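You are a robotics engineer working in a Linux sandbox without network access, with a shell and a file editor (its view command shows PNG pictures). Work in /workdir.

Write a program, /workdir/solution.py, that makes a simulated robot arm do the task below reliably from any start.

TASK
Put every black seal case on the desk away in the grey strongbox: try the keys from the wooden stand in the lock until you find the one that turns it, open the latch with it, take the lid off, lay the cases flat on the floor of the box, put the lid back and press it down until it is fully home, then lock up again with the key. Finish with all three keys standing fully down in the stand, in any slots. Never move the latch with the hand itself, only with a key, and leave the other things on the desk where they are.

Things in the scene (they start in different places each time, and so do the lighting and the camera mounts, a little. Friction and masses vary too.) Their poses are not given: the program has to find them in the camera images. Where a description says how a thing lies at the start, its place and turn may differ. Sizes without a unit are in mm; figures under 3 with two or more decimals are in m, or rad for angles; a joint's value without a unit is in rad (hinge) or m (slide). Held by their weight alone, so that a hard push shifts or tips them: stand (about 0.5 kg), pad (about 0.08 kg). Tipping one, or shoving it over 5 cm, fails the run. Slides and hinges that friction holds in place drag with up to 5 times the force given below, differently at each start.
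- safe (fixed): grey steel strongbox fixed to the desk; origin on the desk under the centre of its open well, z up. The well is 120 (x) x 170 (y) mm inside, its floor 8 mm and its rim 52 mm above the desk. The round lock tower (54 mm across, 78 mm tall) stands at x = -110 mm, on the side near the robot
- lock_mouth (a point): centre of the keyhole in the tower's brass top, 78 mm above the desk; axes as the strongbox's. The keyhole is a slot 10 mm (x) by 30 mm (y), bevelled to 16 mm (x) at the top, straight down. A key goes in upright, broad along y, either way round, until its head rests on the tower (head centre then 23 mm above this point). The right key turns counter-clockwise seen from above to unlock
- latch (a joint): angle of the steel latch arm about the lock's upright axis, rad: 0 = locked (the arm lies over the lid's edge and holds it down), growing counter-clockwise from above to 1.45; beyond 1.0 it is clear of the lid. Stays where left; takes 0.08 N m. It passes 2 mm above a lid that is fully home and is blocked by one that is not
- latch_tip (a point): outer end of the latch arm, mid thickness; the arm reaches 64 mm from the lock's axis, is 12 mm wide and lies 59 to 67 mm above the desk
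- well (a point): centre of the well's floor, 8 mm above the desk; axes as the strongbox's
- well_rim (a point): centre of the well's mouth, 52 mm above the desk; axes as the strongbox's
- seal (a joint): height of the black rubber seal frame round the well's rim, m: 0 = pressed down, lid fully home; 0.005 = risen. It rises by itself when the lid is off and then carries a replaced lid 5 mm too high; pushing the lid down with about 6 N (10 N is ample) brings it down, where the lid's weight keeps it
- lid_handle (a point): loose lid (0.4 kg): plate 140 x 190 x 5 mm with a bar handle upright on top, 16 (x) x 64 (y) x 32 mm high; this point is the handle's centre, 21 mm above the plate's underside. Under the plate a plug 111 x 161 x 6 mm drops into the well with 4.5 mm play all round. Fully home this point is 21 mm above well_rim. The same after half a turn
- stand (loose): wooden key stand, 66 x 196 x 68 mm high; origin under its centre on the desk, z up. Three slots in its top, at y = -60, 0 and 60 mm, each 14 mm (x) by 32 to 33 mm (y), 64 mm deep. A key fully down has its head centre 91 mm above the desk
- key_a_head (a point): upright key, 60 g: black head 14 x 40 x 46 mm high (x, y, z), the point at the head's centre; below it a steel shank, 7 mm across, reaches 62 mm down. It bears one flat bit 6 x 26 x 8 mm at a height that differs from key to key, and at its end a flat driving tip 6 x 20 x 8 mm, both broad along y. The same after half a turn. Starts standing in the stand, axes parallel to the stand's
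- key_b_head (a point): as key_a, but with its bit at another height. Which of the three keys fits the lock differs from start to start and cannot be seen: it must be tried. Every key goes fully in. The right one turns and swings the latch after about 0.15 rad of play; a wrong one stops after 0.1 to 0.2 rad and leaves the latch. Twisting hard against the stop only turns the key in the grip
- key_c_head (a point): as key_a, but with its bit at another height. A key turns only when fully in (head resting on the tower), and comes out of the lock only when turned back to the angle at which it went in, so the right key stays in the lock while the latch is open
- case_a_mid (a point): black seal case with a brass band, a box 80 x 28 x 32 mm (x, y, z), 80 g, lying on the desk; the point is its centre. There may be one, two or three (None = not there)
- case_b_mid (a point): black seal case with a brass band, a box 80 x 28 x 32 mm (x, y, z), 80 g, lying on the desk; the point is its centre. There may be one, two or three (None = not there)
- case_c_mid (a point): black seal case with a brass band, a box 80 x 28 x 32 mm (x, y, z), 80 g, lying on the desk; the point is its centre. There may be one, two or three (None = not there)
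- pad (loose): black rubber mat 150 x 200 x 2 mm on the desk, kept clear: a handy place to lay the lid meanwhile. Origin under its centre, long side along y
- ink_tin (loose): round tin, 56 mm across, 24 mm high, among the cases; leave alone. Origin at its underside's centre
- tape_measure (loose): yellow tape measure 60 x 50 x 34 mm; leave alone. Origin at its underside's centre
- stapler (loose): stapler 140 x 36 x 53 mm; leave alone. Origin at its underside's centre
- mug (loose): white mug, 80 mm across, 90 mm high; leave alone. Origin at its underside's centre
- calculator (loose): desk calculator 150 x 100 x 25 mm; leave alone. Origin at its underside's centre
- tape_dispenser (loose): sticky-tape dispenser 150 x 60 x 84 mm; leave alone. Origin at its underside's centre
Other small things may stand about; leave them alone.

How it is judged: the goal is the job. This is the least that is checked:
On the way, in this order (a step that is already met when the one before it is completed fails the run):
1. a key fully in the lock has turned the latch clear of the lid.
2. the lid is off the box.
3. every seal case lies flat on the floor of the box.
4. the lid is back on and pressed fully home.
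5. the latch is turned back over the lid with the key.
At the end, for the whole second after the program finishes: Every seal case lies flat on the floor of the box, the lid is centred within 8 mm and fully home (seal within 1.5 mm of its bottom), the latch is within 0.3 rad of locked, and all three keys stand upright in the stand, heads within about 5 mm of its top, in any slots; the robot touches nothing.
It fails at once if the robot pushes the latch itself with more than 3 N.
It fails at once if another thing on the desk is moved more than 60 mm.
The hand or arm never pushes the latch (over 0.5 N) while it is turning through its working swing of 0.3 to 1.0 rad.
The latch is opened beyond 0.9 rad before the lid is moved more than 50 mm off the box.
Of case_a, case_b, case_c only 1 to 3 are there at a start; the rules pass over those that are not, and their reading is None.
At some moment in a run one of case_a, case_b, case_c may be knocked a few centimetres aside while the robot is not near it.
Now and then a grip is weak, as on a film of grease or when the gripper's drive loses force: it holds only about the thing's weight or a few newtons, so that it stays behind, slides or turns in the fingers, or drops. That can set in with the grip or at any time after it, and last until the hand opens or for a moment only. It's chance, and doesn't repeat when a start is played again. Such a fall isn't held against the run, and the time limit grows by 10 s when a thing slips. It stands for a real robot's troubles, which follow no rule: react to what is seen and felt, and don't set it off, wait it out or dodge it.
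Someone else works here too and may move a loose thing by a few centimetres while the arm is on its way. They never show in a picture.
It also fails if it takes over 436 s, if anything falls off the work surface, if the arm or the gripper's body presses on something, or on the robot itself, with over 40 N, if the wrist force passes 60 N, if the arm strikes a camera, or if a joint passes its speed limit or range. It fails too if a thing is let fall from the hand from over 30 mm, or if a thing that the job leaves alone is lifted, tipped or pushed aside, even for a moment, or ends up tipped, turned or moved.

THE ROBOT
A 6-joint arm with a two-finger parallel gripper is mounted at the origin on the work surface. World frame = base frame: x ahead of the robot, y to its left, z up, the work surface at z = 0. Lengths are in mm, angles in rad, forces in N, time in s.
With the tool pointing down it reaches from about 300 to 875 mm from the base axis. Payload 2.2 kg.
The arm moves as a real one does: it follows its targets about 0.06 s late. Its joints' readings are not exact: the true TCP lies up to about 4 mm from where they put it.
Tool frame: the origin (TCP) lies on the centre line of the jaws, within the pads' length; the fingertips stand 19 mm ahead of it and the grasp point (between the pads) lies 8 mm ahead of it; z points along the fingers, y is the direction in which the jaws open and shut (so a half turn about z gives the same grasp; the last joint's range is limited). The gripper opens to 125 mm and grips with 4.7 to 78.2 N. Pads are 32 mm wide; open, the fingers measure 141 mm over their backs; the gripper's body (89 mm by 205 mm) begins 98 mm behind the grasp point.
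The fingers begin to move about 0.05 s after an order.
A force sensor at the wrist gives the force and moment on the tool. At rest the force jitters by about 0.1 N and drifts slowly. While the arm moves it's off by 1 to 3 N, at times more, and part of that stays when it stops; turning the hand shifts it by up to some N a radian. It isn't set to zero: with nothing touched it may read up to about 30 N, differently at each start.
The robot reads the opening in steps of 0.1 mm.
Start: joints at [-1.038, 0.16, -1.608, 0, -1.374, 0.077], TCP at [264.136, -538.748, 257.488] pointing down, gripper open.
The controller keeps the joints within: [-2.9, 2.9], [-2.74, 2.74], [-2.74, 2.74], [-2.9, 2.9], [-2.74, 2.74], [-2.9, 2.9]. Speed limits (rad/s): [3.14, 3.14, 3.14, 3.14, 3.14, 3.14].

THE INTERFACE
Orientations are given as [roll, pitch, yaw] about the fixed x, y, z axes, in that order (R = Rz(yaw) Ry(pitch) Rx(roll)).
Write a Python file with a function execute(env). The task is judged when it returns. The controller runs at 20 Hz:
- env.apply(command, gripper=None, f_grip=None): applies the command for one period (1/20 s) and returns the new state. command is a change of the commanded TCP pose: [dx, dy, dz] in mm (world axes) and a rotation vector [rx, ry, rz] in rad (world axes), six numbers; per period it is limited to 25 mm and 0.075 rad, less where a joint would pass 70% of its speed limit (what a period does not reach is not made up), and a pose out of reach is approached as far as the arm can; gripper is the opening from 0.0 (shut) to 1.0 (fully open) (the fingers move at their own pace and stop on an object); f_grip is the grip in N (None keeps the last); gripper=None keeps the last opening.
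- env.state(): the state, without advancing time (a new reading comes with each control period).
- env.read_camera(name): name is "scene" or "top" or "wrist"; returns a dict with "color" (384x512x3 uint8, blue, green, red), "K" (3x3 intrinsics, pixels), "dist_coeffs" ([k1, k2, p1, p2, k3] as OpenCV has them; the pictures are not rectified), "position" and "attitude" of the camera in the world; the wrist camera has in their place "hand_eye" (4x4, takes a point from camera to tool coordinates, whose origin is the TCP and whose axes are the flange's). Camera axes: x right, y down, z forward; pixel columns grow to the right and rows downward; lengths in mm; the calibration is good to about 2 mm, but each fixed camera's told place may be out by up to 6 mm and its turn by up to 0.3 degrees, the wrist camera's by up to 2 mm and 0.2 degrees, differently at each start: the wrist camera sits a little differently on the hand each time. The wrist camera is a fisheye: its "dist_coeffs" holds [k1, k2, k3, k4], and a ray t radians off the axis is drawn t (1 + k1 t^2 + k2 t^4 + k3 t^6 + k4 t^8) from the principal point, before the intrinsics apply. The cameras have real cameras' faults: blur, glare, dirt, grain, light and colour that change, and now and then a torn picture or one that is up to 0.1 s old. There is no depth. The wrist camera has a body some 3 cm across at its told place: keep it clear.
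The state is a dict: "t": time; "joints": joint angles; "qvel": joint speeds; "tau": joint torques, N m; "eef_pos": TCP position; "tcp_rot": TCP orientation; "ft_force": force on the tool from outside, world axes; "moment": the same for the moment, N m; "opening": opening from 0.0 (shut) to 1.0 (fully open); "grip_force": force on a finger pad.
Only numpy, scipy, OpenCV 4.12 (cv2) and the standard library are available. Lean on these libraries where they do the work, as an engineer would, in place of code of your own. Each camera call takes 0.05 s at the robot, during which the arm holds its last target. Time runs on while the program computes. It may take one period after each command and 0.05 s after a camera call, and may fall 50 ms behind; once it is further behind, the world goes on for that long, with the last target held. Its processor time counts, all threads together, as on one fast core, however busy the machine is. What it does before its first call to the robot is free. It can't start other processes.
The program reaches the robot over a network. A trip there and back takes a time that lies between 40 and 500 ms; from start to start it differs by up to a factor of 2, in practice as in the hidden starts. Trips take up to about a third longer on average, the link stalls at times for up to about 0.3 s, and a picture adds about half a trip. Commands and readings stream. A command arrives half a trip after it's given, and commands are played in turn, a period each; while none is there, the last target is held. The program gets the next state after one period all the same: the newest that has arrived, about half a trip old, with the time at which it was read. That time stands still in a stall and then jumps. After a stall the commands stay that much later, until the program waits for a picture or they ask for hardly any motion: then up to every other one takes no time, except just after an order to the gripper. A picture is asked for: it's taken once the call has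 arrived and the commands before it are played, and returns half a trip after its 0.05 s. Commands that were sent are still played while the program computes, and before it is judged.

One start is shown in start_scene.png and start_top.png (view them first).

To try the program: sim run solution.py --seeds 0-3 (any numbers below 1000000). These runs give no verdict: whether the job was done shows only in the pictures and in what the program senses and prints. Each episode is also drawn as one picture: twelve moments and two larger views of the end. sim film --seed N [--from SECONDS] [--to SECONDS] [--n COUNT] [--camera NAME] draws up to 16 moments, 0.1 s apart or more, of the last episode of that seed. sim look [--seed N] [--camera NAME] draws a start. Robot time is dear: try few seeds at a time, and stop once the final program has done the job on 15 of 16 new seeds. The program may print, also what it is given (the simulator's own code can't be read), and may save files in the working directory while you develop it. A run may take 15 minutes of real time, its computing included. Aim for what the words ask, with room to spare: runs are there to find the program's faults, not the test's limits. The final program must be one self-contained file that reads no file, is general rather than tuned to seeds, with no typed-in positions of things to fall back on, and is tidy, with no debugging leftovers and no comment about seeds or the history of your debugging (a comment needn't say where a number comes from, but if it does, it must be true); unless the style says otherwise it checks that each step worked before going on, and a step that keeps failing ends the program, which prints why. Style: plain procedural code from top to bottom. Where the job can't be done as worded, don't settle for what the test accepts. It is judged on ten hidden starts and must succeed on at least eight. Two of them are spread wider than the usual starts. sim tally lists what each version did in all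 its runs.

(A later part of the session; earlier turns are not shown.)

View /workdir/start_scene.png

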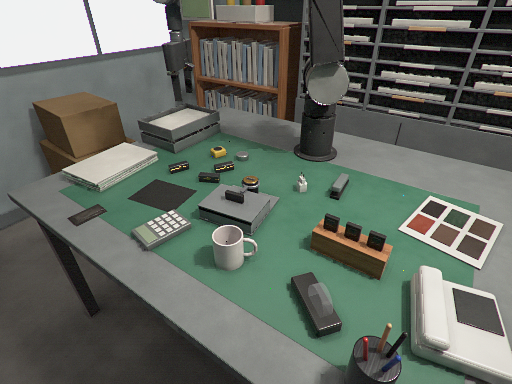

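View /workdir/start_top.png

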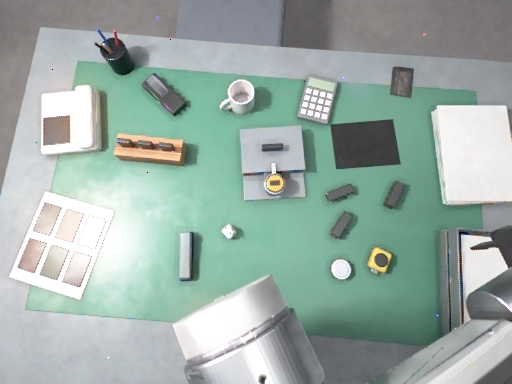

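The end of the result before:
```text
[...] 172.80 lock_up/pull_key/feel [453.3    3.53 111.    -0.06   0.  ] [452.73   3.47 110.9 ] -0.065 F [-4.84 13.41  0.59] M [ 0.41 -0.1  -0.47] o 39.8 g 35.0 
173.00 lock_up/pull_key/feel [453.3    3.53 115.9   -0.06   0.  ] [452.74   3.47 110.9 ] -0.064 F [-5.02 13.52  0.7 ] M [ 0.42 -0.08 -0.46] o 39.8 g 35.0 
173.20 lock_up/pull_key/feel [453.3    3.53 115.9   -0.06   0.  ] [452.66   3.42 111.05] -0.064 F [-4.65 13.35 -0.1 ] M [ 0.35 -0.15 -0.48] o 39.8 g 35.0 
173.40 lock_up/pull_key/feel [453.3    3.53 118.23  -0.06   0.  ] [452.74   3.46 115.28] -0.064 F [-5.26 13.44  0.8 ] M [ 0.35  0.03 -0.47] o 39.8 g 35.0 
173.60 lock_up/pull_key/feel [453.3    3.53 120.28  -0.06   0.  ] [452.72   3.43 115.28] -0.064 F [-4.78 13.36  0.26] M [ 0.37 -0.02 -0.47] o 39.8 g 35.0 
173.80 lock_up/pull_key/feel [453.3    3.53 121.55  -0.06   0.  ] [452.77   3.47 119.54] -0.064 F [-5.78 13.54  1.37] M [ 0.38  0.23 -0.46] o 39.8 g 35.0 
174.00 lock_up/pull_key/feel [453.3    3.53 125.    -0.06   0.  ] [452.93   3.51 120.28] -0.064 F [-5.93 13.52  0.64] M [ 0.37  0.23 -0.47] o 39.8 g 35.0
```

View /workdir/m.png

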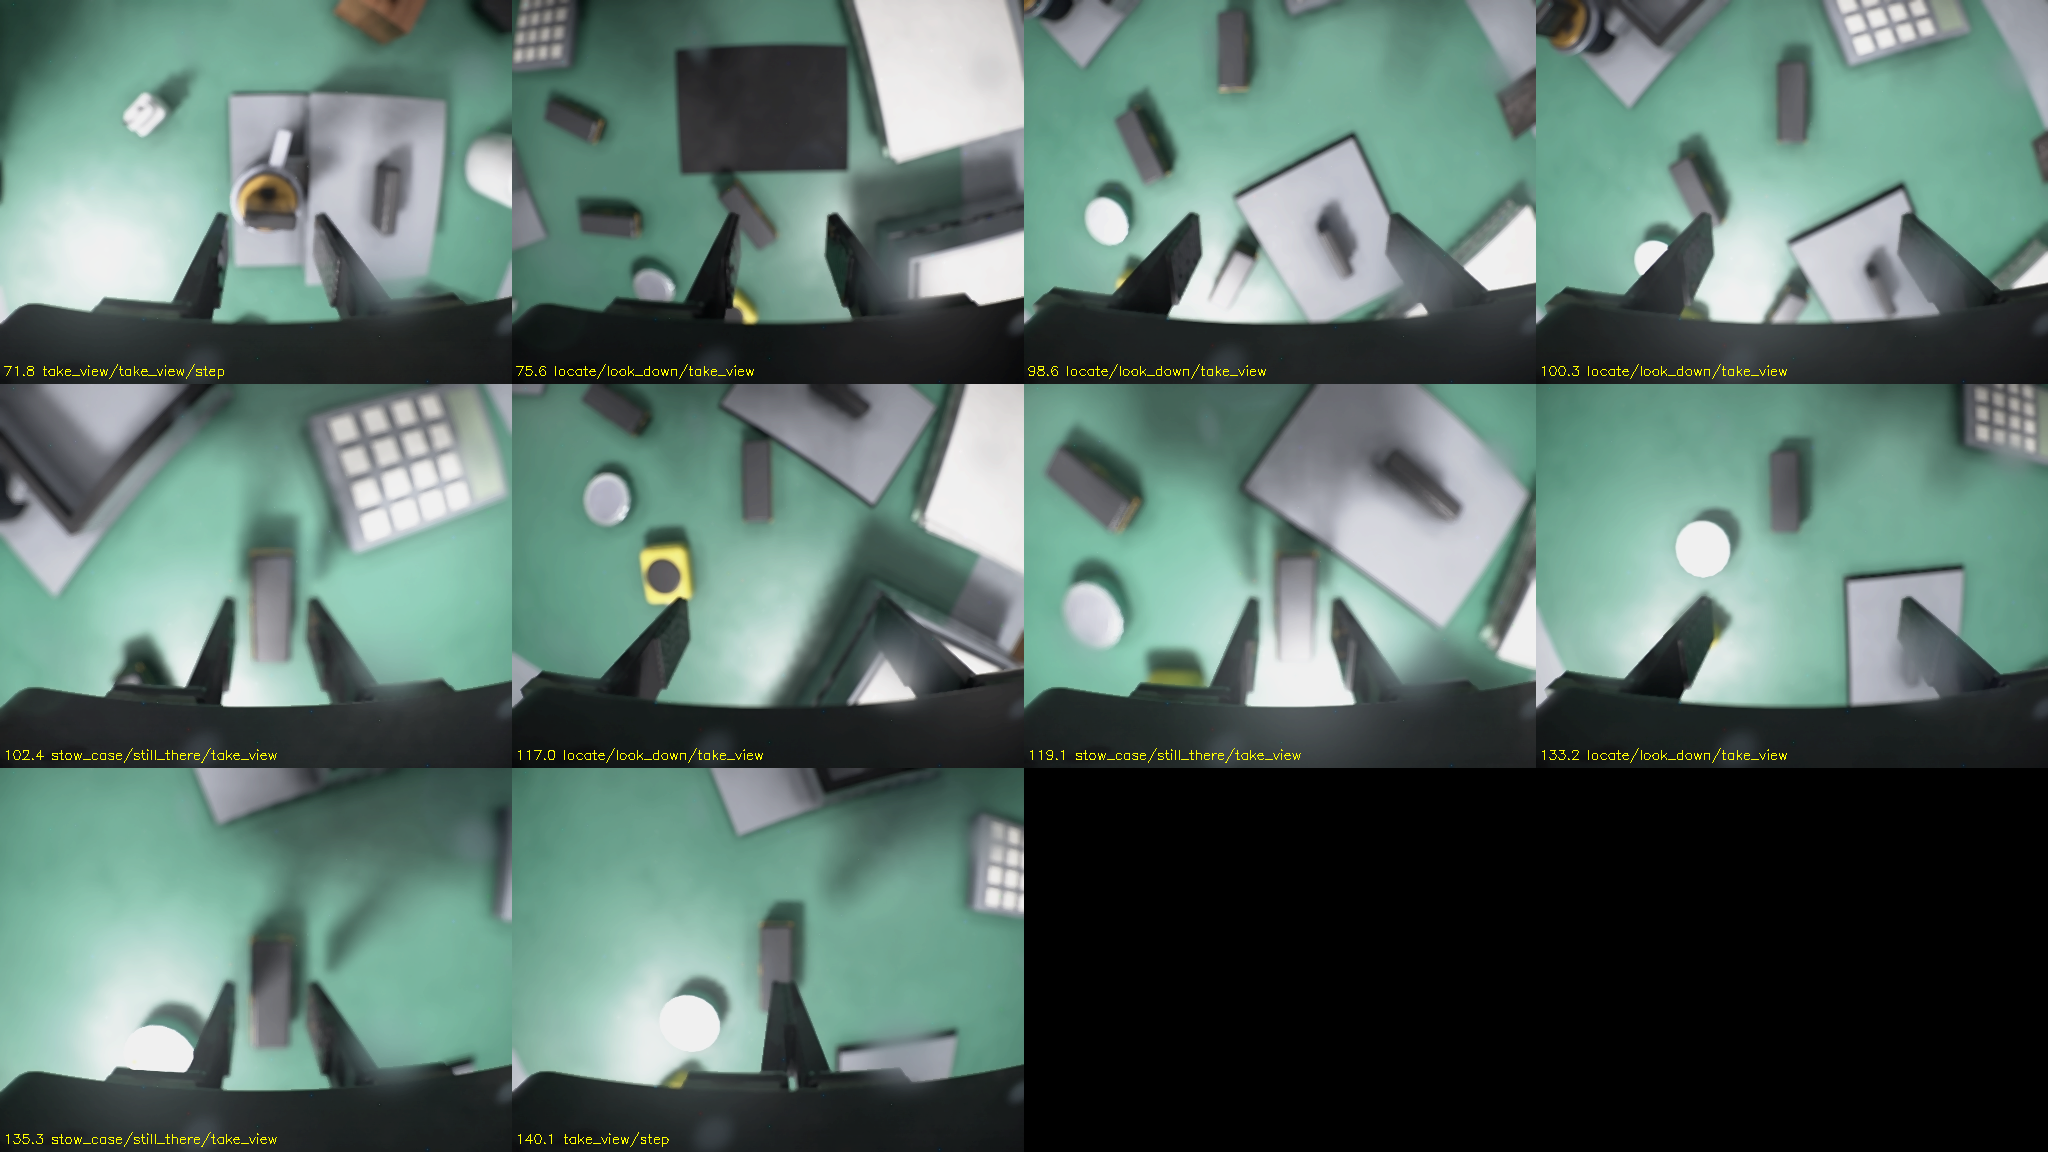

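```bash
cd /workdir; python3 - <<'E'
s=open('solution.py').read()
def rep(a,b,cnt=1):
    global s
    assert s.count(a)>=1,a
    s=s.replace(a,b)
def between(a,b,new):
    global s
    i=s.index(a); j=s.index(b,i) if b else len(s); s=s[:i]+new+s[j:]

between('LEAD = 5.0','WORK_CENTRE','''TRAVEL_Z = 170.0            # TCP height for looking, and for travel with nothing or a case in the hand
LID_TRAVEL_Z = 190.0
KEY_TRAVEL_Z = 235.0
NEAREST, FARTHEST = 315.0, 860.0                            # the TCP's distance from the base axis
''')
between('STAND_TOP, TOWER','HALF_TURN','''STAND_TOP, TOWER_TOP, LID_TOP, HANDLE_TOP, WELL_FLOOR, PAD_TOP = 68.0, 78.0, 57.0, 89.0, 8.0, 2.0
HANDLE_ON_PAD = PAD_TOP + 43.0
LOCK_X = -110.0
SLOTS_Y = (-60.0, 0.0, 60.0)
HEAD_HEIGHT, HEAD_WIDTH, HEAD_THICK, SHANK = 46.0, 40.0, 14.0, 62.0
CASE_HEIGHT = 32.0
KEY_HOLD = 33.0             # TCP above the underside of a held key's head
HANDLE_HOLD = 6.0           # TCP below the top of the held lid handle
CASE_HOLD = 29.0            # TCP above the underside of a held case
OPEN_TURN = 1.52            # turn of the key that leaves the latch well clear of the lid
SHUT_TURN = -0.22           # turn of the key that takes up the play and leaves the latch at zero
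STOP_TORQUE = 0.75          # more than the latch can drag, N m
''')
rep('''    """The thing in the hand is no longer held as it was gripped."""''','''    """The thing in the hand is lost, or no longer sits as it was gripped."""''')
between('def settle','def start','''def settle(rob):
    """Wait until the readings show that the commands sent are played and the arm is at rest."""
    until = rob.state["t"] + rob.lag
    for _ in range(60):
        step(rob)
        if rob.state["t"] >= until and np.abs(rob.state["qvel"]).max() < 0.03:
            return


def resting_force(rob):
    settle(rob)
    return hold(rob, 2)


def move(rob, xy=None, z=None, yaw=None, tilt=None, speed=420.0):
    """Smooth straight move; what is not given stays as it is."""
    start, goal = rob.cmd.copy(), rob.cmd.copy()
    for index, value in ((slice(0, 2), xy if xy is None else xy[:2]), (2, z), (3, yaw), (4, tilt)):
        if value is not None:
            goal[index] = value
    length, angle = np.linalg.norm(goal[:3] - start[:3]), np.linalg.norm(goal[3:] - start[3:])
    sweep = np.arctan2(goal[1], goal[0]) - np.arctan2(start[1], start[0])
    last_joint = abs(goal[3] - start[3] - sweep) + 0.3 * abs(sweep) + abs(goal[4] - start[4])
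    time = max(np.pi / 2 * max(length / speed, angle / 1.35, last_joint / 1.8),
               np.sqrt(length / 280), np.sqrt(angle / 1.3))
    count = int(np.ceil(time / PERIOD))
    for k in range(1, count + 1):
        step(rob, start + (goal - start) * (1 - np.cos(np.pi * k / count)) / 2)


def travel(rob, xy, yaw, z=TRAVEL_Z):
    """Up first if the hand is low, then across."""
    if rob.cmd[2] < min(z, TRAVEL_Z) - 10:
        move(rob, z=min(z, TRAVEL_Z))
    move(rob, xy, z, yaw, 0.0)


def feel(rob, z, limit=6.0, firm=None, zero=None):
    """Move straight up or down to z; stops and returns True when more than `limit` resists.

    The readings come late, so the command is only let run a few mm ahead of them: that bounds the force.
    Below the height `firm`, where a contact is expected, it is held shorter still.
    """
    zero = resting_force(rob) if zero is None else zero
    way = np.sign(z - rob.cmd[2])
    for _ in range(400):
        height = rob.state["eef_pos"][2]
        if -way * (rob.state["ft_force"][2] - zero[2]) > limit:
            step(rob, np.r_[rob.cmd[:2], height, rob.cmd[3:]])
            return True
        if way * (z - height) < 0.8:
            return False
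        lead = 4.0 if firm is not None and rob.cmd[2] < firm else 6.5
        room = lead + 0.5 - way * (rob.cmd[2] - height)
        advance = max(0.0, min(lead / rob.lag * PERIOD, room, way * (z - rob.cmd[2])))
        step(rob, rob.cmd + [0, 0, way * advance, 0, 0])
    return True


def set_jaws(rob, width, wait=True):
    rob.held = None
    step(rob, gripper=width / JAW_SPAN, f_grip=30.0)
    for _ in range(50 if wait else 0):
        if abs(opening(rob) - width) < 1.5:
            return
        step(rob)


def let_go(rob, width):
    set_jaws(rob, width)
    move(rob, z=max(TRAVEL_Z, rob.cmd[2]))


def grip(rob, least, most, force):
    """Close the jaws on a thing that stands on something; True if they stop, firmly, at the width expected."""
    for _ in range(3):
        step(rob, gripper=0.0, f_grip=force)
        until, widths = rob.state["t"] + rob.lag + 0.2, []
        for _ in range(60):
            step(rob)
            widths.append((rob.state["t"], opening(rob)))
            if rob.state["t"] > until and np.ptp([w for t, w in widths if t > rob.state["t"] - 0.32]) < 0.25:
                break
        debug("grip", opening(rob), rob.state["grip_force"])
        if not least < opening(rob) < most:
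            return False
        if rob.state["grip_force"] > force / 2:
            rob.held = opening(rob)
            return True
        say(rob, "the grip is weak; gripping again")
        set_jaws(rob, opening(rob) + 7)
    return False


def touch(rob, pose, highest, lowest, force=4.0):
    """Press the shut fingers down at a pose; the height of what they meet, or None."""
    set_jaws(rob, 0.0, wait=False)
    travel(rob, pose, pose[2], max(TRAVEL_Z, highest + FINGERTIP + 10))
    move(rob, z=highest + FINGERTIP)
    met = feel(rob, lowest + FINGERTIP, force, firm=lowest + FINGERTIP + 14)
    height = rob.cmd[2] - FINGERTIP
    debug("touch", met, height)
    move(rob, z=rob.cmd[2] + 10)
    return height if met else None


def after_slip(rob, what):
    """Free the fingers and lift the hand; returns where it was when the slip was felt."""
    say(rob, f"{what} slipped")
    where = np.r_[rob.state["eef_pos"][:2], rob.cmd[3]]
    settle(rob)
    let_go(rob, opening(rob) + 8)
    if rob.cmd[4]:
        move(rob, z=KEY_TRAVEL_Z, tilt=0.0)
    return where


''')
between('    began = rob','    rob.home','''    rob.eye = np.array(env.read_camera("wrist")["hand_eye"])[:2, 3]
    hold(rob, 20)
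    lags = []
    for rise in (3.0, -3.0, 3.0):
        step(rob, rob.cmd + [0, 0, rise, 0, 0])
        height, periods = rob.state["eef_pos"][2], 0
        while abs(rob.state["eef_pos"][2] - height) < 1.5 and periods < 16:
            step(rob)
            periods += 1
        lags.append((periods + 1) * PERIOD)
        hold(rob, 4)
    rob.lag = max(0.25, np.median(lags))
    hold(rob, 10)
    rob.cmd = np.r_[rob.state["eef_pos"], rob.state["tcp_rot"][2], 0.0]
''')
rep('''    rob.eye = np.array(rob.env.read_camera("wrist")["hand_eye"])[:2, 3]
''','')
rep('''    settle(rob)
    shots = [rob.env.read_camera(name) for _ in range(count)]
    step(rob)
''','''    hold(rob, 6)
    shots = [rob.env.read_camera(name) for _ in range(count)]
    for _ in range(20):
        step(rob)
        if np.abs(rob.state["qvel"]).max() < 0.03 and np.linalg.norm(rob.state["eef_pos"] - rob.cmd[:3]) < 2:
            break
    else:
        debug("RESYNC", rob.state["eef_pos"] - rob.cmd[:3])
        rob.cmd[:4] = np.r_[rob.state["eef_pos"], rob.state["tcp_rot"][2]]
''')
rep('''    travel(rob, offset(pose, -rob.eye[0], rob.eye[1]), pose[2], z)
''','''    xy = offset(pose, -rob.eye[0], rob.eye[1])[:2]
    travel(rob, xy * np.clip(np.hypot(*xy), NEAREST, FARTHEST) / np.hypot(*xy), pose[2], z)
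''')
rep('''def shade_and_hue''','''def paleness(image):
    """High on what is light and not green."""
    _, g, r = log_bgr(image)
    return 2 * r - g


def shade_and_hue''')
rep('''LID = model(blackness, [(0, 0, 140, 190, -1), (0, 0, 16, 64, 0)], (74, 99), 2, LID_EDGE * [1, 1, -1, -1])''',
'''LID = model(paleness, [(0, 0, 140, 190, 1), (0, 0, 18, 68, 0)], (84, 109), 3, LID_EDGE)''')
rep('''box_outline(80, 28), 32)
CASE_IN_WELL = model(blackness, [(0, 0, 80, 28, 1)], (48, 22), 2, box_outline(80, 28), 32)''','''box_outline(80, 28), CASE_HEIGHT)
DARK_CASE = model(blackness, [(0, 0, 80, 28, 1)], (48, 22), 2, box_outline(80, 28), CASE_HEIGHT)''')
rep('''    return pose, np.mean(clear & (abs(A @ change - edge) < 1.2))''','''    return pose, np.mean(clear & (abs(A @ change - edge) < 1.2)), change[3]''')
rep('''returns the pose and the share of the outline that agrees."""''','''

    Returns the pose, the share of the outline that agrees, and by how much the outline seems swollen.
    """''')
rep('edges near it; \n','edges near it.\n')
rep('''    pose, share = fit(view, thing, pose, z)
    debug("find", pose, score, share)
    return pose if score > least and share > 0.5 else None''','''    pose, share, swelling = fit(view, thing, pose, z)
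    debug("find", pose, score, share, swelling)
    return pose if score > least and share > 0.45 and abs(swelling) < 3.5 else None''')
rep('seen, share = fit(','seen, share, _ = fit(')
rep('''def debug(*a): print("      ", *[np.round(x, 2) if not isinstance(x, str) else x for x in a])''','''def debug(*a): print("        ", *[np.array2string(np.array(x, float), precision=2, suppress_small=True) if not isinstance(x, str) else x for x in a])''')
rep('stowed=[], not_cases=[])','stowed=[], origins=[], not_cases=[])')
rep('320 < np.hypot(*pose[:2]) < 850','NEAREST - 20 < np.hypot(*pose[:2]) < FARTHEST')
between('# ---------------------------------------------------------------- keys',None,'''# ---------------------------------------------------------------- keys
# desk.slot is the slot of the key in use; desk.key_in says where that key is: "stand" or "lock".

def slot_pose(desk):
    return offset(desk.stand, 0, SLOTS_Y[desk.slot])


def grip_key(rob, seat):
    """Grip, across its width, the head of the key under the hand, which stands on a seat of that height."""
    top = seat + HEAD_HEIGHT + FINGERTIP
    move(rob, z=top + 5)
    if not feel(rob, top - 7):
        move(rob, z=seat + KEY_HOLD)
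        if grip(rob, HEAD_WIDTH - 1.5, HEAD_WIDTH + 1.0, 35.0):
            return True
    let_go(rob, HEAD_WIDTH + 9)
    return False


def take_key_from_stand(rob, desk):
    set_jaws(rob, HEAD_WIDTH + 9, wait=False)
    for _ in range(5):
        view = look_down(rob, slot_pose(desk))
        stand = find(view, STAND, desk.stand, STAND_TOP, 80)
        if stand is None:
            continue
        desk.stand = stand
        key = find(view, KEY_HEAD, slot_pose(desk), STAND_TOP + HEAD_HEIGHT, 8)
        if key is None or distance(key, view.pos) > 12:
            continue
        move(rob, key, STAND_TOP + HEAD_HEIGHT + FINGERTIP + 12, key[2])
        if still_there(rob, STAND, stand, STAND_TOP) and grip_key(rob, STAND_TOP):
            move(rob, z=KEY_TRAVEL_Z, speed=170)
            return
    raise Failed(f"cannot grip the key in slot {desk.slot + 1}")


def key_yaw_in_lock(view, desk):
    """The direction in which the key's head hides the brass ring round the keyhole."""
    angles = np.arange(0, 2 * np.pi, 0.05)
    ring = desk.lock[:2] + np.arange(16, 19.1, 0.5)[:, None, None] * np.c_[np.cos(angles), np.sin(angles)]
    brass = sample(warmth(view.image), project(view, ring, TOWER_TOP + HEAD_HEIGHT)).mean(axis=0)
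    return nearest_half_turn(np.angle(brass @ np.exp(2j * angles)) / 2, desk.lock[2] + OPEN_TURN / 2)


def take_key_in_lock(rob, desk):
    set_jaws(rob, HEAD_WIDTH + 14, wait=False)
    for _ in range(4):
        view = look_down(rob, np.r_[desk.lock[:2], desk.key_yaw])
        desk.key_yaw = key_yaw_in_lock(view, desk)
        key, share, _ = fit(view, KEY_HEAD, np.r_[desk.lock[:2], desk.key_yaw], TOWER_TOP + HEAD_HEIGHT)
        debug("key in lock", desk.key_yaw - desk.lock[2], key - desk.lock, share)
        if abs(key[2] - desk.key_yaw) < 0.1 and share > 0.4:
            desk.key_yaw = key[2]
        move(rob, desk.lock, yaw=desk.key_yaw)
        if grip_key(rob, TOWER_TOP):
            feel(rob, TOWER_TOP + KEY_HOLD - 8, 4.0, firm=np.inf)
            return
    raise Failed("cannot grip the key in the lock")


def insert_key(rob, hole, seated, search_x=(2.5, 5.0, 9.0)):
    """Lower the held key, from above a hole, until the TCP is at the height `seated`.

    If an edge catches the key, places round about are tried.  False if the key stays out.
    """
    move(rob, hole, seated + SHANK + 18, speed=170)
    zero = resting_force(rob)
    places = [(0, 0), (0, 1.5), (0, -1.5)]
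    for k, x in enumerate(search_x):
        places += [(x, 0), (-x, 0), (0, 3 + 1.5 * k), (0, -3 - 1.5 * k)]
    deepest, tried, centre = np.inf, 0, hole
    for _ in range(len(places) + 4):
        at = offset(centre, *places[tried])
        move(rob, at)
        met = feel(rob, seated - 7, 7.0, firm=seated + 1, zero=zero)
        height = rob.cmd[2] - seated
        debug("insert", places[tried], height, rob.state["ft_force"] - zero)
        if met and abs(height) < 4:
            return True
        centre, tried = (at, 1) if height < deepest - 8 else (centre, tried + 1)
        deepest = min(deepest, height)
        if not met or (height < 26 and tried >= 3):     # it is in the hole, but has moved in the fingers
            raise Slipped
        if tried == len(places):
            break
        move(rob, z=rob.cmd[2] + 2.5)
        settle(rob)
    return False


def hold_key_in_lock(rob, desk):
    """From wherever the key is, end up holding it fully down in the lock."""
    if desk.key_in == "stand":
        take_key_from_stand(rob, desk)
        move(rob, desk.lock, yaw=desk.lock[2])
        if not insert_key(rob, desk.lock, TOWER_TOP + KEY_HOLD):
            raise Failed("the key does not go into the lock")
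        desk.key_in, desk.key_yaw = "lock", desk.lock[2]
    elif rob.held is None:
        take_key_in_lock(rob, desk)


def turn_key(rob, desk, turn):
    """Turn the key in the lock towards an angle, unless it meets a stop; returns the angle reached."""
    hold_key_in_lock(rob, desk)
    goal, history = desk.lock[2] + turn, []
    way = np.sign(goal - rob.cmd[3])
    for _ in range(300):
        desk.key_yaw, torque = rob.state["tcp_rot"][2], -way * rob.state["moment"][2]
        history.append((desk.key_yaw, torque))
        # The sensor's zero wanders as the hand turns, so only a rise within the last stretch counts.
        rise = torque - min(t for yaw, t in history if way * (desk.key_yaw - yaw) < 0.35)
        if rise > STOP_TORQUE:
            debug("stop", desk.key_yaw - desk.lock[2], rise)
            move(rob, yaw=desk.key_yaw - way * 0.1)
            break
        if way * (goal - desk.key_yaw) < 0.02:
            debug("turned", max(t for y, t in history) - history[0][1])
            break
        lead = 0.11 if way > 0 and desk.key_yaw - desk.lock[2] < 0.35 else 0.18
        room = lead + 0.02 - way * (rob.cmd[3] - desk.key_yaw)
        step(rob, rob.cmd + [0, 0, 0, way * max(0.0, min(lead / rob.lag * PERIOD, room, way * (goal - rob.cmd[3]))), 0])
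    return rob.cmd[3] - desk.lock[2]


def try_key(rob, desk):
    """True if the key opens the latch; it is then left in the lock."""
    if turn_key(rob, desk, OPEN_TURN) < OPEN_TURN - 0.2:
        return False
    let_go(rob, HEAD_WIDTH + 14)
    return True


def shut_latch(rob, desk):
    """True if the latch swings back over the lid; if it is blocked, it is opened again."""
    if turn_key(rob, desk, SHUT_TURN) < 0.05:
        return True
    try_key(rob, desk)
    return False


def pull_key(rob, desk):
    """Turn the key back to the angle at which it went in and draw it out of the lock."""
    hold_key_in_lock(rob, desk)
    seated = rob.cmd[2]
    for turn in (0.0, -0.08, 0.08, -0.16, 0.16):
        move(rob, z=seated, yaw=desk.lock[2] + turn)
        desk.key_yaw = rob.cmd[3]
        zero = resting_force(rob)
        if rob.state["grip_force"] < 17:
            raise Slipped
        if not feel(rob, seated + 14, 14.0, zero=zero):
            move(rob, z=KEY_TRAVEL_Z, speed=150)
            return
    raise Failed("the key does not come out of the lock")


def return_key(rob, desk):
    if desk.key_in == "stand":
        return
    pull_key(rob, desk)
    for _ in range(4):
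        move(rob, slot_pose(desk), KEY_TRAVEL_Z, desk.stand[2])
        view = take_view(rob, "wrist")
        stand = find(view, STAND, desk.stand, STAND_TOP, 15, least=0.5)
        if stand is None or distance(stand, desk.stand) > 3:
            measure_stand(rob, desk, KEY_TRAVEL_Z)
            move(rob, slot_pose(desk), yaw=desk.stand[2])
        debug("stand", stand - desk.stand if stand is not None else 0)
        if insert_key(rob, slot_pose(desk), STAND_TOP + KEY_HOLD):
            let_go(rob, HEAD_WIDTH + 9)
            desk.key_in = "stand"
            return
        move(rob, z=KEY_TRAVEL_Z, speed=150)
    raise Failed("cannot put the key back in the stand")


def find_key(rob, desk, where):
    """After a slip at `where`: feel for the key in the lock or its slot, or else pick it up from where it fell."""
    if distance(where, desk.lock) < 40:
        top = TOWER_TOP + HEAD_HEIGHT
        if touch(rob, np.r_[desk.lock[:2], desk.key_yaw], top + 25, top - 8, 7.0) is not None:
            desk.key_in = "lock"
            return
    if distance(where, slot_pose(desk)) < 40:
        top = STAND_TOP + HEAD_HEIGHT
        measure_stand(rob, desk)
        height = touch(rob, slot_pose(desk), top + 25, top - 8, 7.0)
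        if height is not None:
            desk.key_in = "stand"
            if height > top + 4:
                hold_key_in_lock(rob, desk)
            return
    rescue_key(rob, desk, where)


def rescue_key(rob, desk, where):
    set_jaws(rob, JAW_SPAN)
    look_down(rob, np.r_[where[:2], 0], 300)
    look_down(rob, np.r_[where[:2], 0])
    raise Failed("key fell")


def with_key(rob, desk, action):
    """Do something with the key in use, starting it again whenever the key slips."""
    where = None
    for _ in range(6):
        try:
            if where is not None:
                find_key(rob, desk, where)
            return action(rob, desk)
        except Slipped:
            where = after_slip(rob, "the key")
    raise Failed("the key keeps slipping")


def unlock(rob, desk):
    desk.key_yaw = desk.lock[2]
    for desk.slot in (0, 1, 2, 0, 1, 2):
        desk.key_in = "stand"
        if with_key(rob, desk, try_key):
            return
        say(rob, f"the key from slot {desk.slot + 1} does not fit")
        with_key(rob, desk, return_key)
    raise Failed("no key turns the lock")


# ---------------------------------------------------------------- the lid

def across(lid):
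    """The hand's pose for the lid: jaws across the handle."""
    return offset(lid, 0, 0, -np.pi / 2 if lid[2] < 0.6 else np.pi / 2 - np.pi)


def carry_lid(rob, lid, top, goal, goal_top):
    """Carry the lid, whose handle's top is at height `top`, to a goal; True if it comes down as expected."""
    set_jaws(rob, 50.0, wait=False)
    travel(rob, lid, across(lid)[2]) if distance(rob.cmd, lid) > 5 else None
    move(rob, lid, top + FINGERTIP + 6, across(lid)[2])
    if feel(rob, top - HANDLE_HOLD) or not grip(rob, 14, 19, 45.0):
        let_go(rob, 50.0)
        return False
    if feel(rob, rob.cmd[2] + 10, 18.0):
        let_go(rob, 50.0)
        raise Failed("the lid is held down")
    move(rob, z=LID_TRAVEL_Z, speed=170)
    move(rob, goal, yaw=across(goal)[2], speed=320)
    down = goal_top - HANDLE_HOLD
    move(rob, z=down + 30, speed=170)
    met = feel(rob, down - 7, 13.0, firm=down + 1)
    debug("lid down", rob.cmd[2] - down)
    as_expected = met and abs(rob.cmd[2] - down) < 4
    let_go(rob, 50.0)
    return as_expected


def find_lid(rob, guess):
    """Find a lid that may lie at any height; returns its pose and the height of its handle's top."""
    set_jaws(rob, JAW_SPAN, wait=False)
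    guess = np.r_[guess[:2], 0.0]
    for radius in (130, 40):
        view = look_down(rob, guess, 260)
        matches = [search(view, LID, guess, z, radius, HALF_TURN)[0] + (z,) for z in (13.0, 35.0, LID_TOP)]
        guess, score, z = max(matches, key=lambda match: match[1])
        debug("lid at", guess, score, z)
    lid, share, _ = fit(view, LID, guess, z)
    lid = lid if share > 0.5 else guess
    top = touch(rob, across(lid), HANDLE_TOP + 25, HANDLE_ON_PAD - 10) if score > 0.4 else None
    if top is None:
        raise Failed("cannot find the lid")
    return lid, top


def lid_to_pad(rob, desk, lid, top):
    for _ in range(5):
        try:
            if carry_lid(rob, lid, top, desk.pad, HANDLE_ON_PAD):
                return
            where = rob.cmd
        except Slipped:
            where = after_slip(rob, "the lid")
        lid, top = find_lid(rob, where)
        if distance(lid, desk.pad) < 20 and abs(top - HANDLE_ON_PAD) < 4:
            return
    raise Failed("cannot lay the lid on the pad")


def press_lid(rob, lid):
    """Press the lid down; returns the height of its handle's top."""
    height = touch(rob, across(lid), HANDLE_TOP + 14, HANDLE_TOP - 10, 11.0)
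    if height is None:
        raise Failed("the lid's handle is not where it was seen")
    return height


def open_box(rob, desk):
    pad = locate(rob, PAD, desk.pad, PAD_TOP, 70, height=TRAVEL_Z + 30)
    desk.pad = desk.pad if pad is None else pad
    desk.home_height = press_lid(rob, desk.safe)
    lid_to_pad(rob, desk, desk.safe, HANDLE_TOP)


def lid_is_home(rob, desk):
    lid = locate(rob, LID_ON_SAFE, desk.safe, LID_TOP, 30)
    if lid is None or distance(lid, desk.safe) > 6.5 or abs(lid[2] - desk.safe[2]) > 0.08:
        return False
    debug("lid", lid - desk.safe)
    return press_lid(rob, lid) < desk.home_height + 1.2


def close_box(rob, desk):
    for _ in range(4):
        set_jaws(rob, JAW_SPAN, wait=False)
        lid, where = locate(rob, LID, desk.pad, PAD_TOP + 11, 70, least=0.5), desk.pad
        if lid is not None:
            try:
                carry_lid(rob, lid, HANDLE_ON_PAD, desk.safe, HANDLE_TOP)
                where = rob.cmd
            except Slipped:
                where = after_slip(rob, "the lid")
        if distance(where, desk.safe) < 30 and lid_is_home(rob, desk):
            return
        lid, top = find_lid(rob, where)
        if distance(lid, desk.pad) > 50 or abs(top - HANDLE_ON_PAD) > 4:
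            lid_to_pad(rob, desk, lid, top)
    raise Failed("cannot bring the lid fully home")


# ---------------------------------------------------------------- the cases

def footprint(pose, length, width):
    return (pose[0], pose[1]), (length, width), np.degrees(pose[2])


def free_place(desk, case):
    """A place in the well with room for the fingers; the far ones first, so as not to pass over stowed cases."""
    places = sorted((offset(desk.safe, 0, y) for y in (-50, 0, 50)), key=lambda place: -distance(place, case))
    places += [offset(desk.safe, x, y, -np.pi / 2) for x in (-30, 30) for y in (-38, 38)]
    for place in places:
        if not any(cv2.rotatedRectangleIntersection(footprint(place, 86, 56), footprint(other, 80, 28))[0]
                   for other in desk.stowed):
            return place
    raise Failed("there is no room left in the box")


def carry_case(rob, desk, case, top):
    """Grip the case under the hand and put it in the well; True if it is felt to stand on the floor."""
    if feel(rob, top - CASE_HEIGHT + CASE_HOLD) or not grip(rob, 26, 33.5, 35.0):
        let_go(rob, 46.0)
        return False
    place = free_place(desk, case)
    move(rob, z=TRAVEL_Z, speed=250)
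    move(rob, place, yaw=place[2])
    down = WELL_FLOOR + CASE_HOLD
    move(rob, z=down + 48, speed=250)
    met = feel(rob, down - 6, 5.0, firm=down + 1)
    debug("case down", rob.cmd[2] - down)
    if not met or abs(rob.cmd[2] - down) > 4.5:
        raise Slipped
    let_go(rob, opening(rob) + 9)
    desk.stowed.append(place)
    return True


def stow_case(rob, desk, hint):
    """Stow the case near a hint.  Returns a new hint if it is still to be done."""
    set_jaws(rob, JAW_SPAN, wait=False)
    hint[2] = nearest_half_turn(hint[2], desk.safe[2] - 0.3)
    case = locate(rob, CASE, hint, CASE_HEIGHT, 100, HALF_TURN)
    if case is None:
        desk.not_cases.append(hint)
        return None
    desk.origins.append(case)
    case[2] = nearest_half_turn(case[2], desk.safe[2] - 0.3)
    set_jaws(rob, 46.0, wait=False)
    move(rob, case, 120, case[2])
    move(rob, z=CASE_HEIGHT + FINGERTIP + 7)
    try:
        if still_there(rob, CASE, case, CASE_HEIGHT) and carry_case(rob, desk, case, CASE_HEIGHT):
            return None
        return case
    except Slipped:
        where = after_slip(rob, "a case")
        set_jaws(rob, JAW_SPAN, wait=False)
        look_down(rob, desk.safe)
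        return where


def remaining_cases(rob, desk):
    """Look over the desk again: with the wrist camera where the cases lay, then with the top camera."""
    centre = np.mean(desk.origins or [desk.pad], axis=0)
    set_jaws(rob, JAW_SPAN, wait=False)
    view = look_down(rob, np.r_[centre[0] - 60, centre[1], 0.0], 330)
    view.image[HAND_ROW:] = view.image[HAND_ROW - 1]
    hints = case_hints(view, desk, centre, 250)
    if not hints:
        travel(rob, rob.home, rob.home[3], rob.home[2])
        hints = case_hints(take_view(rob, "top"), desk, WORK_CENTRE, WORK_RADIUS)
    return hints


def stow_cases(rob, desk):
    look_down(rob, desk.safe)
    for _ in range(14):
        desk.hints = desk.hints or remaining_cases(rob, desk)
        if not desk.hints:
            break
        hint = stow_case(rob, desk, desk.hints.pop(0))
        if hint is not None:
            desk.hints.insert(0, hint)
    else:
        raise Failed("cannot clear the cases off the desk")
    look_down(rob, desk.safe)
    if not desk.stowed:
        raise Failed("no seal case was found")


# ---------------------------------------------------------------- the job

def execute(env):
    rob = start(env)
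    debug("lag", rob.lag, rob.cmd)
    try:
        desk = survey(rob)
        measure_safe(rob, desk)
        unlock(rob, desk)
        say(rob, f"unlocked with the key from slot {desk.slot + 1}")
        open_box(rob, desk)
        say(rob, "the lid is off")
        stow_cases(rob, desk)
        say(rob, f"{len(desk.stowed)} case(s) stowed")
        close_box(rob, desk)
        say(rob, "the lid is home")
        if not with_key(rob, desk, shut_latch):
            raise Failed("the latch is blocked")
        with_key(rob, desk, return_key)
        say(rob, "locked, and the key is back in the stand")
    except Failed as why:
        say(rob, f"stopped: {why}")
''')
rep('HALF_TURN = np','HAND_ROW = 205              # the wrist picture shows the hand from this row down\nHALF_TURN = np')
open('solution.py','w').write(s)
E
time ./go.sh 0,11,18,20; cat o.txt
```

```text
seed 0: ran (145.4 s, 0.59 s of it while the program computed)
  peaks (forces smoothed over 0.04 s; joint_speed as a share of its limit): {'wrist_N': 22.52, 'joint_speed': 0.54}; upsets: ['case_c knocked at 51.5 s']
  printed:
             lag 0.5 [ 264.1  -538.77  260.47   -1.11    0.  ]
             survey [568.    -8.    -0.27] 0.69 [564.   324.     0.03] 0.88 [ 628.   -312.      0.33] 0.98
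             hints [ 433.   -216.      0.91] [592.   201.     0.91] [397.    24.     0.77] [241.   231.     0.75] [ 538.   -120.      0.75] [292.  222.    0.7]
             find [565.96 -10.09  -0.24] 0.93 1. 1.05
             find [459.96  17.51  -0.24] 0.82 1. 0.9
             find [460.95  16.08  -0.24] 0.67 0.89 1.04
             eye [-0.57 -0.65] [-1.32 -0.67  0.  ]
             find [556.65 323.84   0.1 ] 0.77 0.76 1.83
             find [563.2  263.71   0.1 ] 0.74 1. -1.23
             still [-1.91 -0.07  0.  ] 0.6
             grip 39.77 35.
             insert [0. 0.] -3.61 [-7.29  2.04  9.39]
             turned 0.55
      40.0 s  unlocked with the key from slot 1
             find [ 619.32 -309.52    0.34] 0.88 1. -2.46
             touch 1. 89.77
             grip 15.85 44.97
             lid down 0.
      62.2 s  the lid is off
             find [ 436.4  -260.98   -0.46] 0.9 0.9 -0.5
             find [ 436.24 -261.88   -0.45] 0.95 0.8 0.06
             still [ 1.38 -0.09 -0.04] 0.63
             grip 27.81 34.94
             case down -0.05
             find [513.18 133.54  -0.17] 0.63 0.29 1.18
             find [512.73 132.49  -0.23] 0.63 0.36 1.01
             find [457.37  -0.51  -0.3 ] 0.57 0.46 -1.41
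             find [457.29  -0.01  -0.25] 0.57 0.5 -2.21
             hints [ 361.24 -354.88    0.69] [ 259.24 -318.88    0.67] [ 469.24 -156.88    0.66] [ 574.24 -120.88    0.53] [ 610.24 -117.88    0.52] [ 535.24 -117.88    0.49]
             hints [592.   204.     0.91] [400.    24.     0.75] [241.   231.     0.75] [ 541.   -123.      0.72] [292.  222.    0.7] [ 601.   -135.      0.68]
      98.1 s  1 case(s) stowed
             find [ 617.46 -307.91    0.35] 0.87 1. 1.05
             grip 15.85 44.94
             lid down 4.96
             find [566.71 -10.83  -0.24] 0.91 0.97 1.05
             lid [-0.57 -1.41  0.  ]
             touch 1. 89.77
     123.8 s  the lid is home
             key in lock 1.94 [-5.3  -0.09  1.8 ] 0.44
             grip 39.9 34.98
             stop 0.22 0.79
             turned 1.
     143.9 s  stopped: the latch is blocked
    TAG 9c55790a
seed 11: ran (153.28 s, 0.6 s of it while the program computed)
  peaks (forces smoothed over 0.04 s; joint_speed as a share of its limit): {'wrist_N': 20.95, 'joint_speed': 0.52}; upsets: ['case_c knocked at 32.2 s']
  printed:
             lag 0.5 [ 264.1  -538.77  260.47   -1.11    0.  ]
             survey [536.     8.    -0.27] 0.79 [576.   332.     0.03] 0.89 [ 652.   -244.      0.43] 0.95
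             hints [ 400.   -291.      0.93] [319.   102.     0.72] [739.  114.    0.7] [517.  315.    0.7] [124.  132.    0.7] [ 79.  -66.    0.7]
             find [545.2    7.42  -0.23] 0.96 1. 0.31
             find [439.18  36.    -0.23] 0.93 1. -0.06
             find [441.23  33.71  -0.23] 0.94 1. -0.17
             eye [-0.87 -1.26] [-2.  -1.9  0. ]
             find [580.29 330.75   0.07] 0.94 0.93 0.82
             find [584.8  271.64   0.06] 0.95 0.97 -0.76
             still [-1.44 -1.35 -0.  ] 0.79
             grip 39.77 34.99
             insert [0. 0.] -3.8 [-7.84  2.01  9.48]
             turned 0.13
      39.7 s  unlocked with the key from slot 1
             find [ 654.76 -246.12    0.44] 0.94 1. -2.41
             touch 1. 89.74
             grip 15.85 44.97
             lid down 0.03
      61.5 s  the lid is off
             find [ 384.51 -261.81    1.  ] 0.96 0.96 -0.73
             find [ 383.7  -261.35    0.99] 0.97 0.87 -0.04
             still [-0.78 -0.74 -0.02] 0.66
             grip 27.81 34.94
             case down 0.1
             hints [ 521.7  -261.35    0.77] [ 557.7  -261.35    0.66] [ 593.7  -261.35    0.66] [ 632.7  -261.35    0.65] [ 221.7  -252.35    0.62] [ 341.7  -360.35    0.61]
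             find [ 577.89 -222.29   -1.13] 0.56 0.5 -0.62
             find [ 577.99 -221.93   -1.13] 0.56 0.5 -0.63
             hints [ 521.7  -261.35    0.74] [ 587.7  -261.35    0.65] [ 623.7  -261.35    0.64] [ 221.7  -252.35    0.61] [ 341.7  -360.35    0.61] [488.7  -51.35   0.52]
             hints [304.  231.    0.7] [736.   114.     0.68] [ 847.   -393.      0.68] [ 79.   -69.     0.68] [517.   333.     0.66] [682.   396.     0.66]
      96.2 s  1 case(s) stowed
             find [ 653.06 -245.32    0.44] 0.89 1. 0.41
             grip 15.85 44.95
             lid down -0.33
             find [545.99   7.22  -0.23] 0.97 0.99 0.2
             lid [-1.2  -2.09  0.  ]
             touch 1. 89.73
     122.3 s  the lid is home
             key in lock 1.46 [2.04 1.21 1.49] 0.62
             grip 39.77 35.
             turned 0.3
             find [579.05 328.79   0.07] 0.87 0.86 0.41
             stand [-1.24 -1.96  0.  ]
             insert [0. 0.] -1.69 [-1.16 -0.51  9.54]
     151.8 s  locked, and the key is back in the stand
    TAG e3995a9e
seed 18: ran (210.04 s, 0.66 s of it while the program computed)
  peaks (forces smoothed over 0.04 s; joint_speed as a share of its limit): {'wrist_N': 20.34, 'joint_speed': 0.53}; upsets: ['case_b was moved 35 mm at 7.1 s', 'case_b knocked at 8.6 s']
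  printed:
             lag 0.55 [ 264.09 -538.77  260.48   -1.11    0.  ]
             survey [556.    32.    -0.17] 0.87 [548.   376.     0.33] 0.84 [ 548.   -352.      0.03] 0.96
             hints [ 328.   -315.      0.95] [ 400.   -423.      0.95] [862.   150.     0.75] [ 73.   -54.     0.74] [307.   96.    0.7] [ 232.   -309.      0.69]
             find [556.54  25.07  -0.21] 0.94 1. 0.64
             find [449.14  49.59  -0.21] 0.97 1. -0.07
             find [450.5   48.63  -0.21] 0.96 1. -0.09
             eye [-0.33 -0.76] [-0.83 -0.93  0.  ]
             find [548.33 373.78   0.33] 0.92 0.98 0.88
             find [568.02 317.11   0.34] 0.96 1. -0.63
             still [-1.6  -0.75 -0.  ] 0.83
             grip 39.77 35.
             insert [0. 0.] -3.78 [-8.49  1.62 10.03]
             stop 0.23 0.79
      37.2 s  the key from slot 1 does not fit
             find [546.93 371.91   0.33] 0.91 0.91 0.34
             stand [-1.39 -1.87 -0.  ]
             insert [0. 0.] -3.67 [-2.78 -0.27  9.69]
             find [548.69 372.85   0.33] 0.93 1. 0.78
             find [548.72 373.15   0.35] 0.95 1. -0.53
             still [-1.89 -0.32 -0.  ] 0.82
             grip 39.77 35.
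             insert [0. 0.] -3.94 [-9.1   1.7  11.12]
             turned 0.52
      76.9 s  unlocked with the key from slot 2
             find [ 542.17 -354.24    0.06] 0.95 1. -1.92
             touch 1. 89.77
             grip 15.85 44.97
             lid down -0.04
     100.4 s  the lid is off
             find [ 327.09 -334.75   -0.92] 0.97 0.97 0.24
             still [ 0.83 -1.14  0.01] 0.84
             grip 27.81 34.96
             case down 0.01
             find [ 394.13 -428.21   -0.03] 0.97 0.89 -0.2
             still [-0.77 -0.29 -0.02] 0.8
             grip 27.81 34.99
             case down -0.2
             hints [ 513.61 -222.48    0.72] [ 447.61 -582.48    0.71] [ 225.61 -309.48    0.68] [ 333.61 -519.48    0.64] [ 549.61 -219.48    0.63] [ 153.61 -519.48    0.6 ]
             hints [ 76.   -57.     0.75] [865.   150.     0.75] [ 526.   -165.      0.71] [388.    30.     0.69] [ 232.   -309.      0.69] [307.    96.     0.68]
     149.0 s  2 case(s) stowed
             find [ 540.52 -352.38    0.06] 0.95 1. 0.7
             grip 15.85 44.94
             lid down -0.24
             find [555.54  24.43  -0.21] 0.96 0.99 0.53
             lid [-1.83 -1.57  0.  ]
             touch 1. 89.75
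     177.2 s  the lid is home
             key in lock 1.43 [1.89 0.88 1.43] 0.65
             grip 39.77 35.
             turned 0.58
             find [547.45 371.79   0.33] 0.91 0.79 0.43
             stand [-1.23 -1.06 -0.  ]
             insert [0. 0.] -1.73 [-1.19 -0.56  8.5 ]
     208.5 s  locked, and the key is back in the stand
    TAG cd9c9fec
seed 20: ran (229.87 s, 0.58 s of it while the program computed)
  peaks (forces smoothed over 0.04 s; joint_speed as a share of its limit): {'wrist_N': 33.42, 'joint_speed': 0.52}; upsets: ['case_a was moved 26 mm at 7.4 s']
  printed:
             lag 0.6 [ 264.06 -538.8   260.49   -1.11    0.  ]
             survey [552.     4.     0.03] 0.72 [608.   288.     0.13] 0.91 [ 640.   -256.     -0.27] 0.97
             hints [ 442.   -315.      0.94] [ 307.   -300.      0.91] [ 523.   -441.      0.76] [  52.   -123.      0.75] [ 82.   120.     0.75] [541.   339.     0.67]
             find [552.95   5.55   0.01] 0.97 1. 0.82
             find [442.51   4.4    0.01] 0.95 1. -0.14
             find [443.77   5.83   0.01] 0.95 1. -0.13
             eye [ 0.71 -0.64] [-0.19 -0.85  0.  ]
             find [603.21 289.2    0.16] 0.94 0.98 0.68
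             find [613.34 230.14   0.16] 0.96 1. -0.9
             still [-0.46 -1.18 -0.  ] 0.89
             grip 39.9 10.89
      26.1 s  the grip is weak; gripping again
             grip 40.03 1.53
      27.5 s  the grip is weak; gripping again
             grip 39.77 34.99
             insert [0. 0.] 0.02 [-9.    0.89 10.33]
             stop 0.21 0.8
      42.2 s  the key from slot 1 does not fit
             find [601.72 287.58   0.17] 0.93 0.78 -0.05
             stand [-1.49 -1.62  0.  ]
             insert [0. 0.] 0.18 [-2.91 -0.37  9.63]
             find [604.01 288.42   0.16] 0.95 1. 0.6
             find [604.14 288.96   0.16] 0.97 1. -0.76
             still [-1.82  0.03  0.  ] 0.9
             grip 39.77 35.
             insert [0. 0.] -7. [0.18 0.42 3.27]
      77.8 s  the key slipped
             touch 1. 124.67
             key in lock -0.03 [ 0.64 -1.07 -0.  ] 0.82
             grip 39.77 35.
             turned 0.58
      99.0 s  unlocked with the key from slot 2
             find [ 632.18 -249.41   -0.3 ] 0.95 1. -2.32
             touch 1. 89.75
             grip 15.85 44.96
             lid down -0.09
     123.2 s  the lid is off
             find [ 437.93 -311.84    0.66] 0.97 0.91 -0.8
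             still [-0.47 -0.01  0.01] 0.89
             grip 27.81 34.95
             case down -0.
             find [ 280.89 -280.43   -1.83] 0.86 0.76 -0.16
             find [ 281.1  -280.35   -1.83] 0.89 0.77 -0.02
             still [ 1.13 -0.92 -0.02] 0.79
             find [ 280.14 -279.98   -1.83] 0.88 0.81 -0.15
             still [ 2.27 -1.36 -0.01] 0.74
             find [ 280.38 -280.71   -1.83] 0.88 0.84 -0.06
             still [ 2.11 -0.51 -0.  ] 0.79
             find [ 280.41 -280.74   -1.83] 0.88 0.81 -0.05
             still [ 2.05 -0.34 -0.01] 0.8
             find [ 280.54 -280.67   -1.83] 0.88 0.83 -0.02
             still [ 1.75 -0.64 -0.02] 0.76
             find [ 280.38 -280.66   -1.83] 0.88 0.76 -0.19
             still [ 2.01 -0.51 -0.01] 0.76
             find [ 280.44 -280.86   -1.83] 0.87 0.86 0.01
             still [ 2.12 -0.07 -0.02] 0.77
             find [ 280.32 -280.86   -1.83] 0.88 0.77 0.01
             still [ 2.03 -0.06 -0.01] 0.77
             find [ 280.4  -280.9    -1.83] 0.87 0.84 -0.08
             still [ 2.01 -0.11 -0.01] 0.81
             find [ 280.25 -281.34   -1.83] 0.87 0.71 0.15
             still [ 2.32 -0.04  0.  ] 0.7
             find [ 280.53 -280.42   -1.83] 0.87 0.8 0.05
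             still [ 1.69 -0.71 -0.01] 0.83
             find [ 280.01 -280.26   -1.83] 0.87 0.74 -0.04
             still [ 2.3  -0.67 -0.01] 0.79
             find [ 280.33 -280.83   -1.83] 0.86 0.79 -0.06
             still [ 1.84 -0.26 -0.01] 0.79
     228.3 s  stopped: cannot clear the cases off the desk
    TAG 7314c730
seed 0 drawn, picture: /workdir/pics/film_39_0.png
seed 11 drawn, picture: /workdir/pics/film_39_11.png
seed 18 drawn, picture: /workdir/pics/film_39_18.png
seed 20 drawn, picture: /workdir/pics/film_39_20.png
4 run

real	3m22.859s
user	0m0.062s
sys	0m0.019s
```

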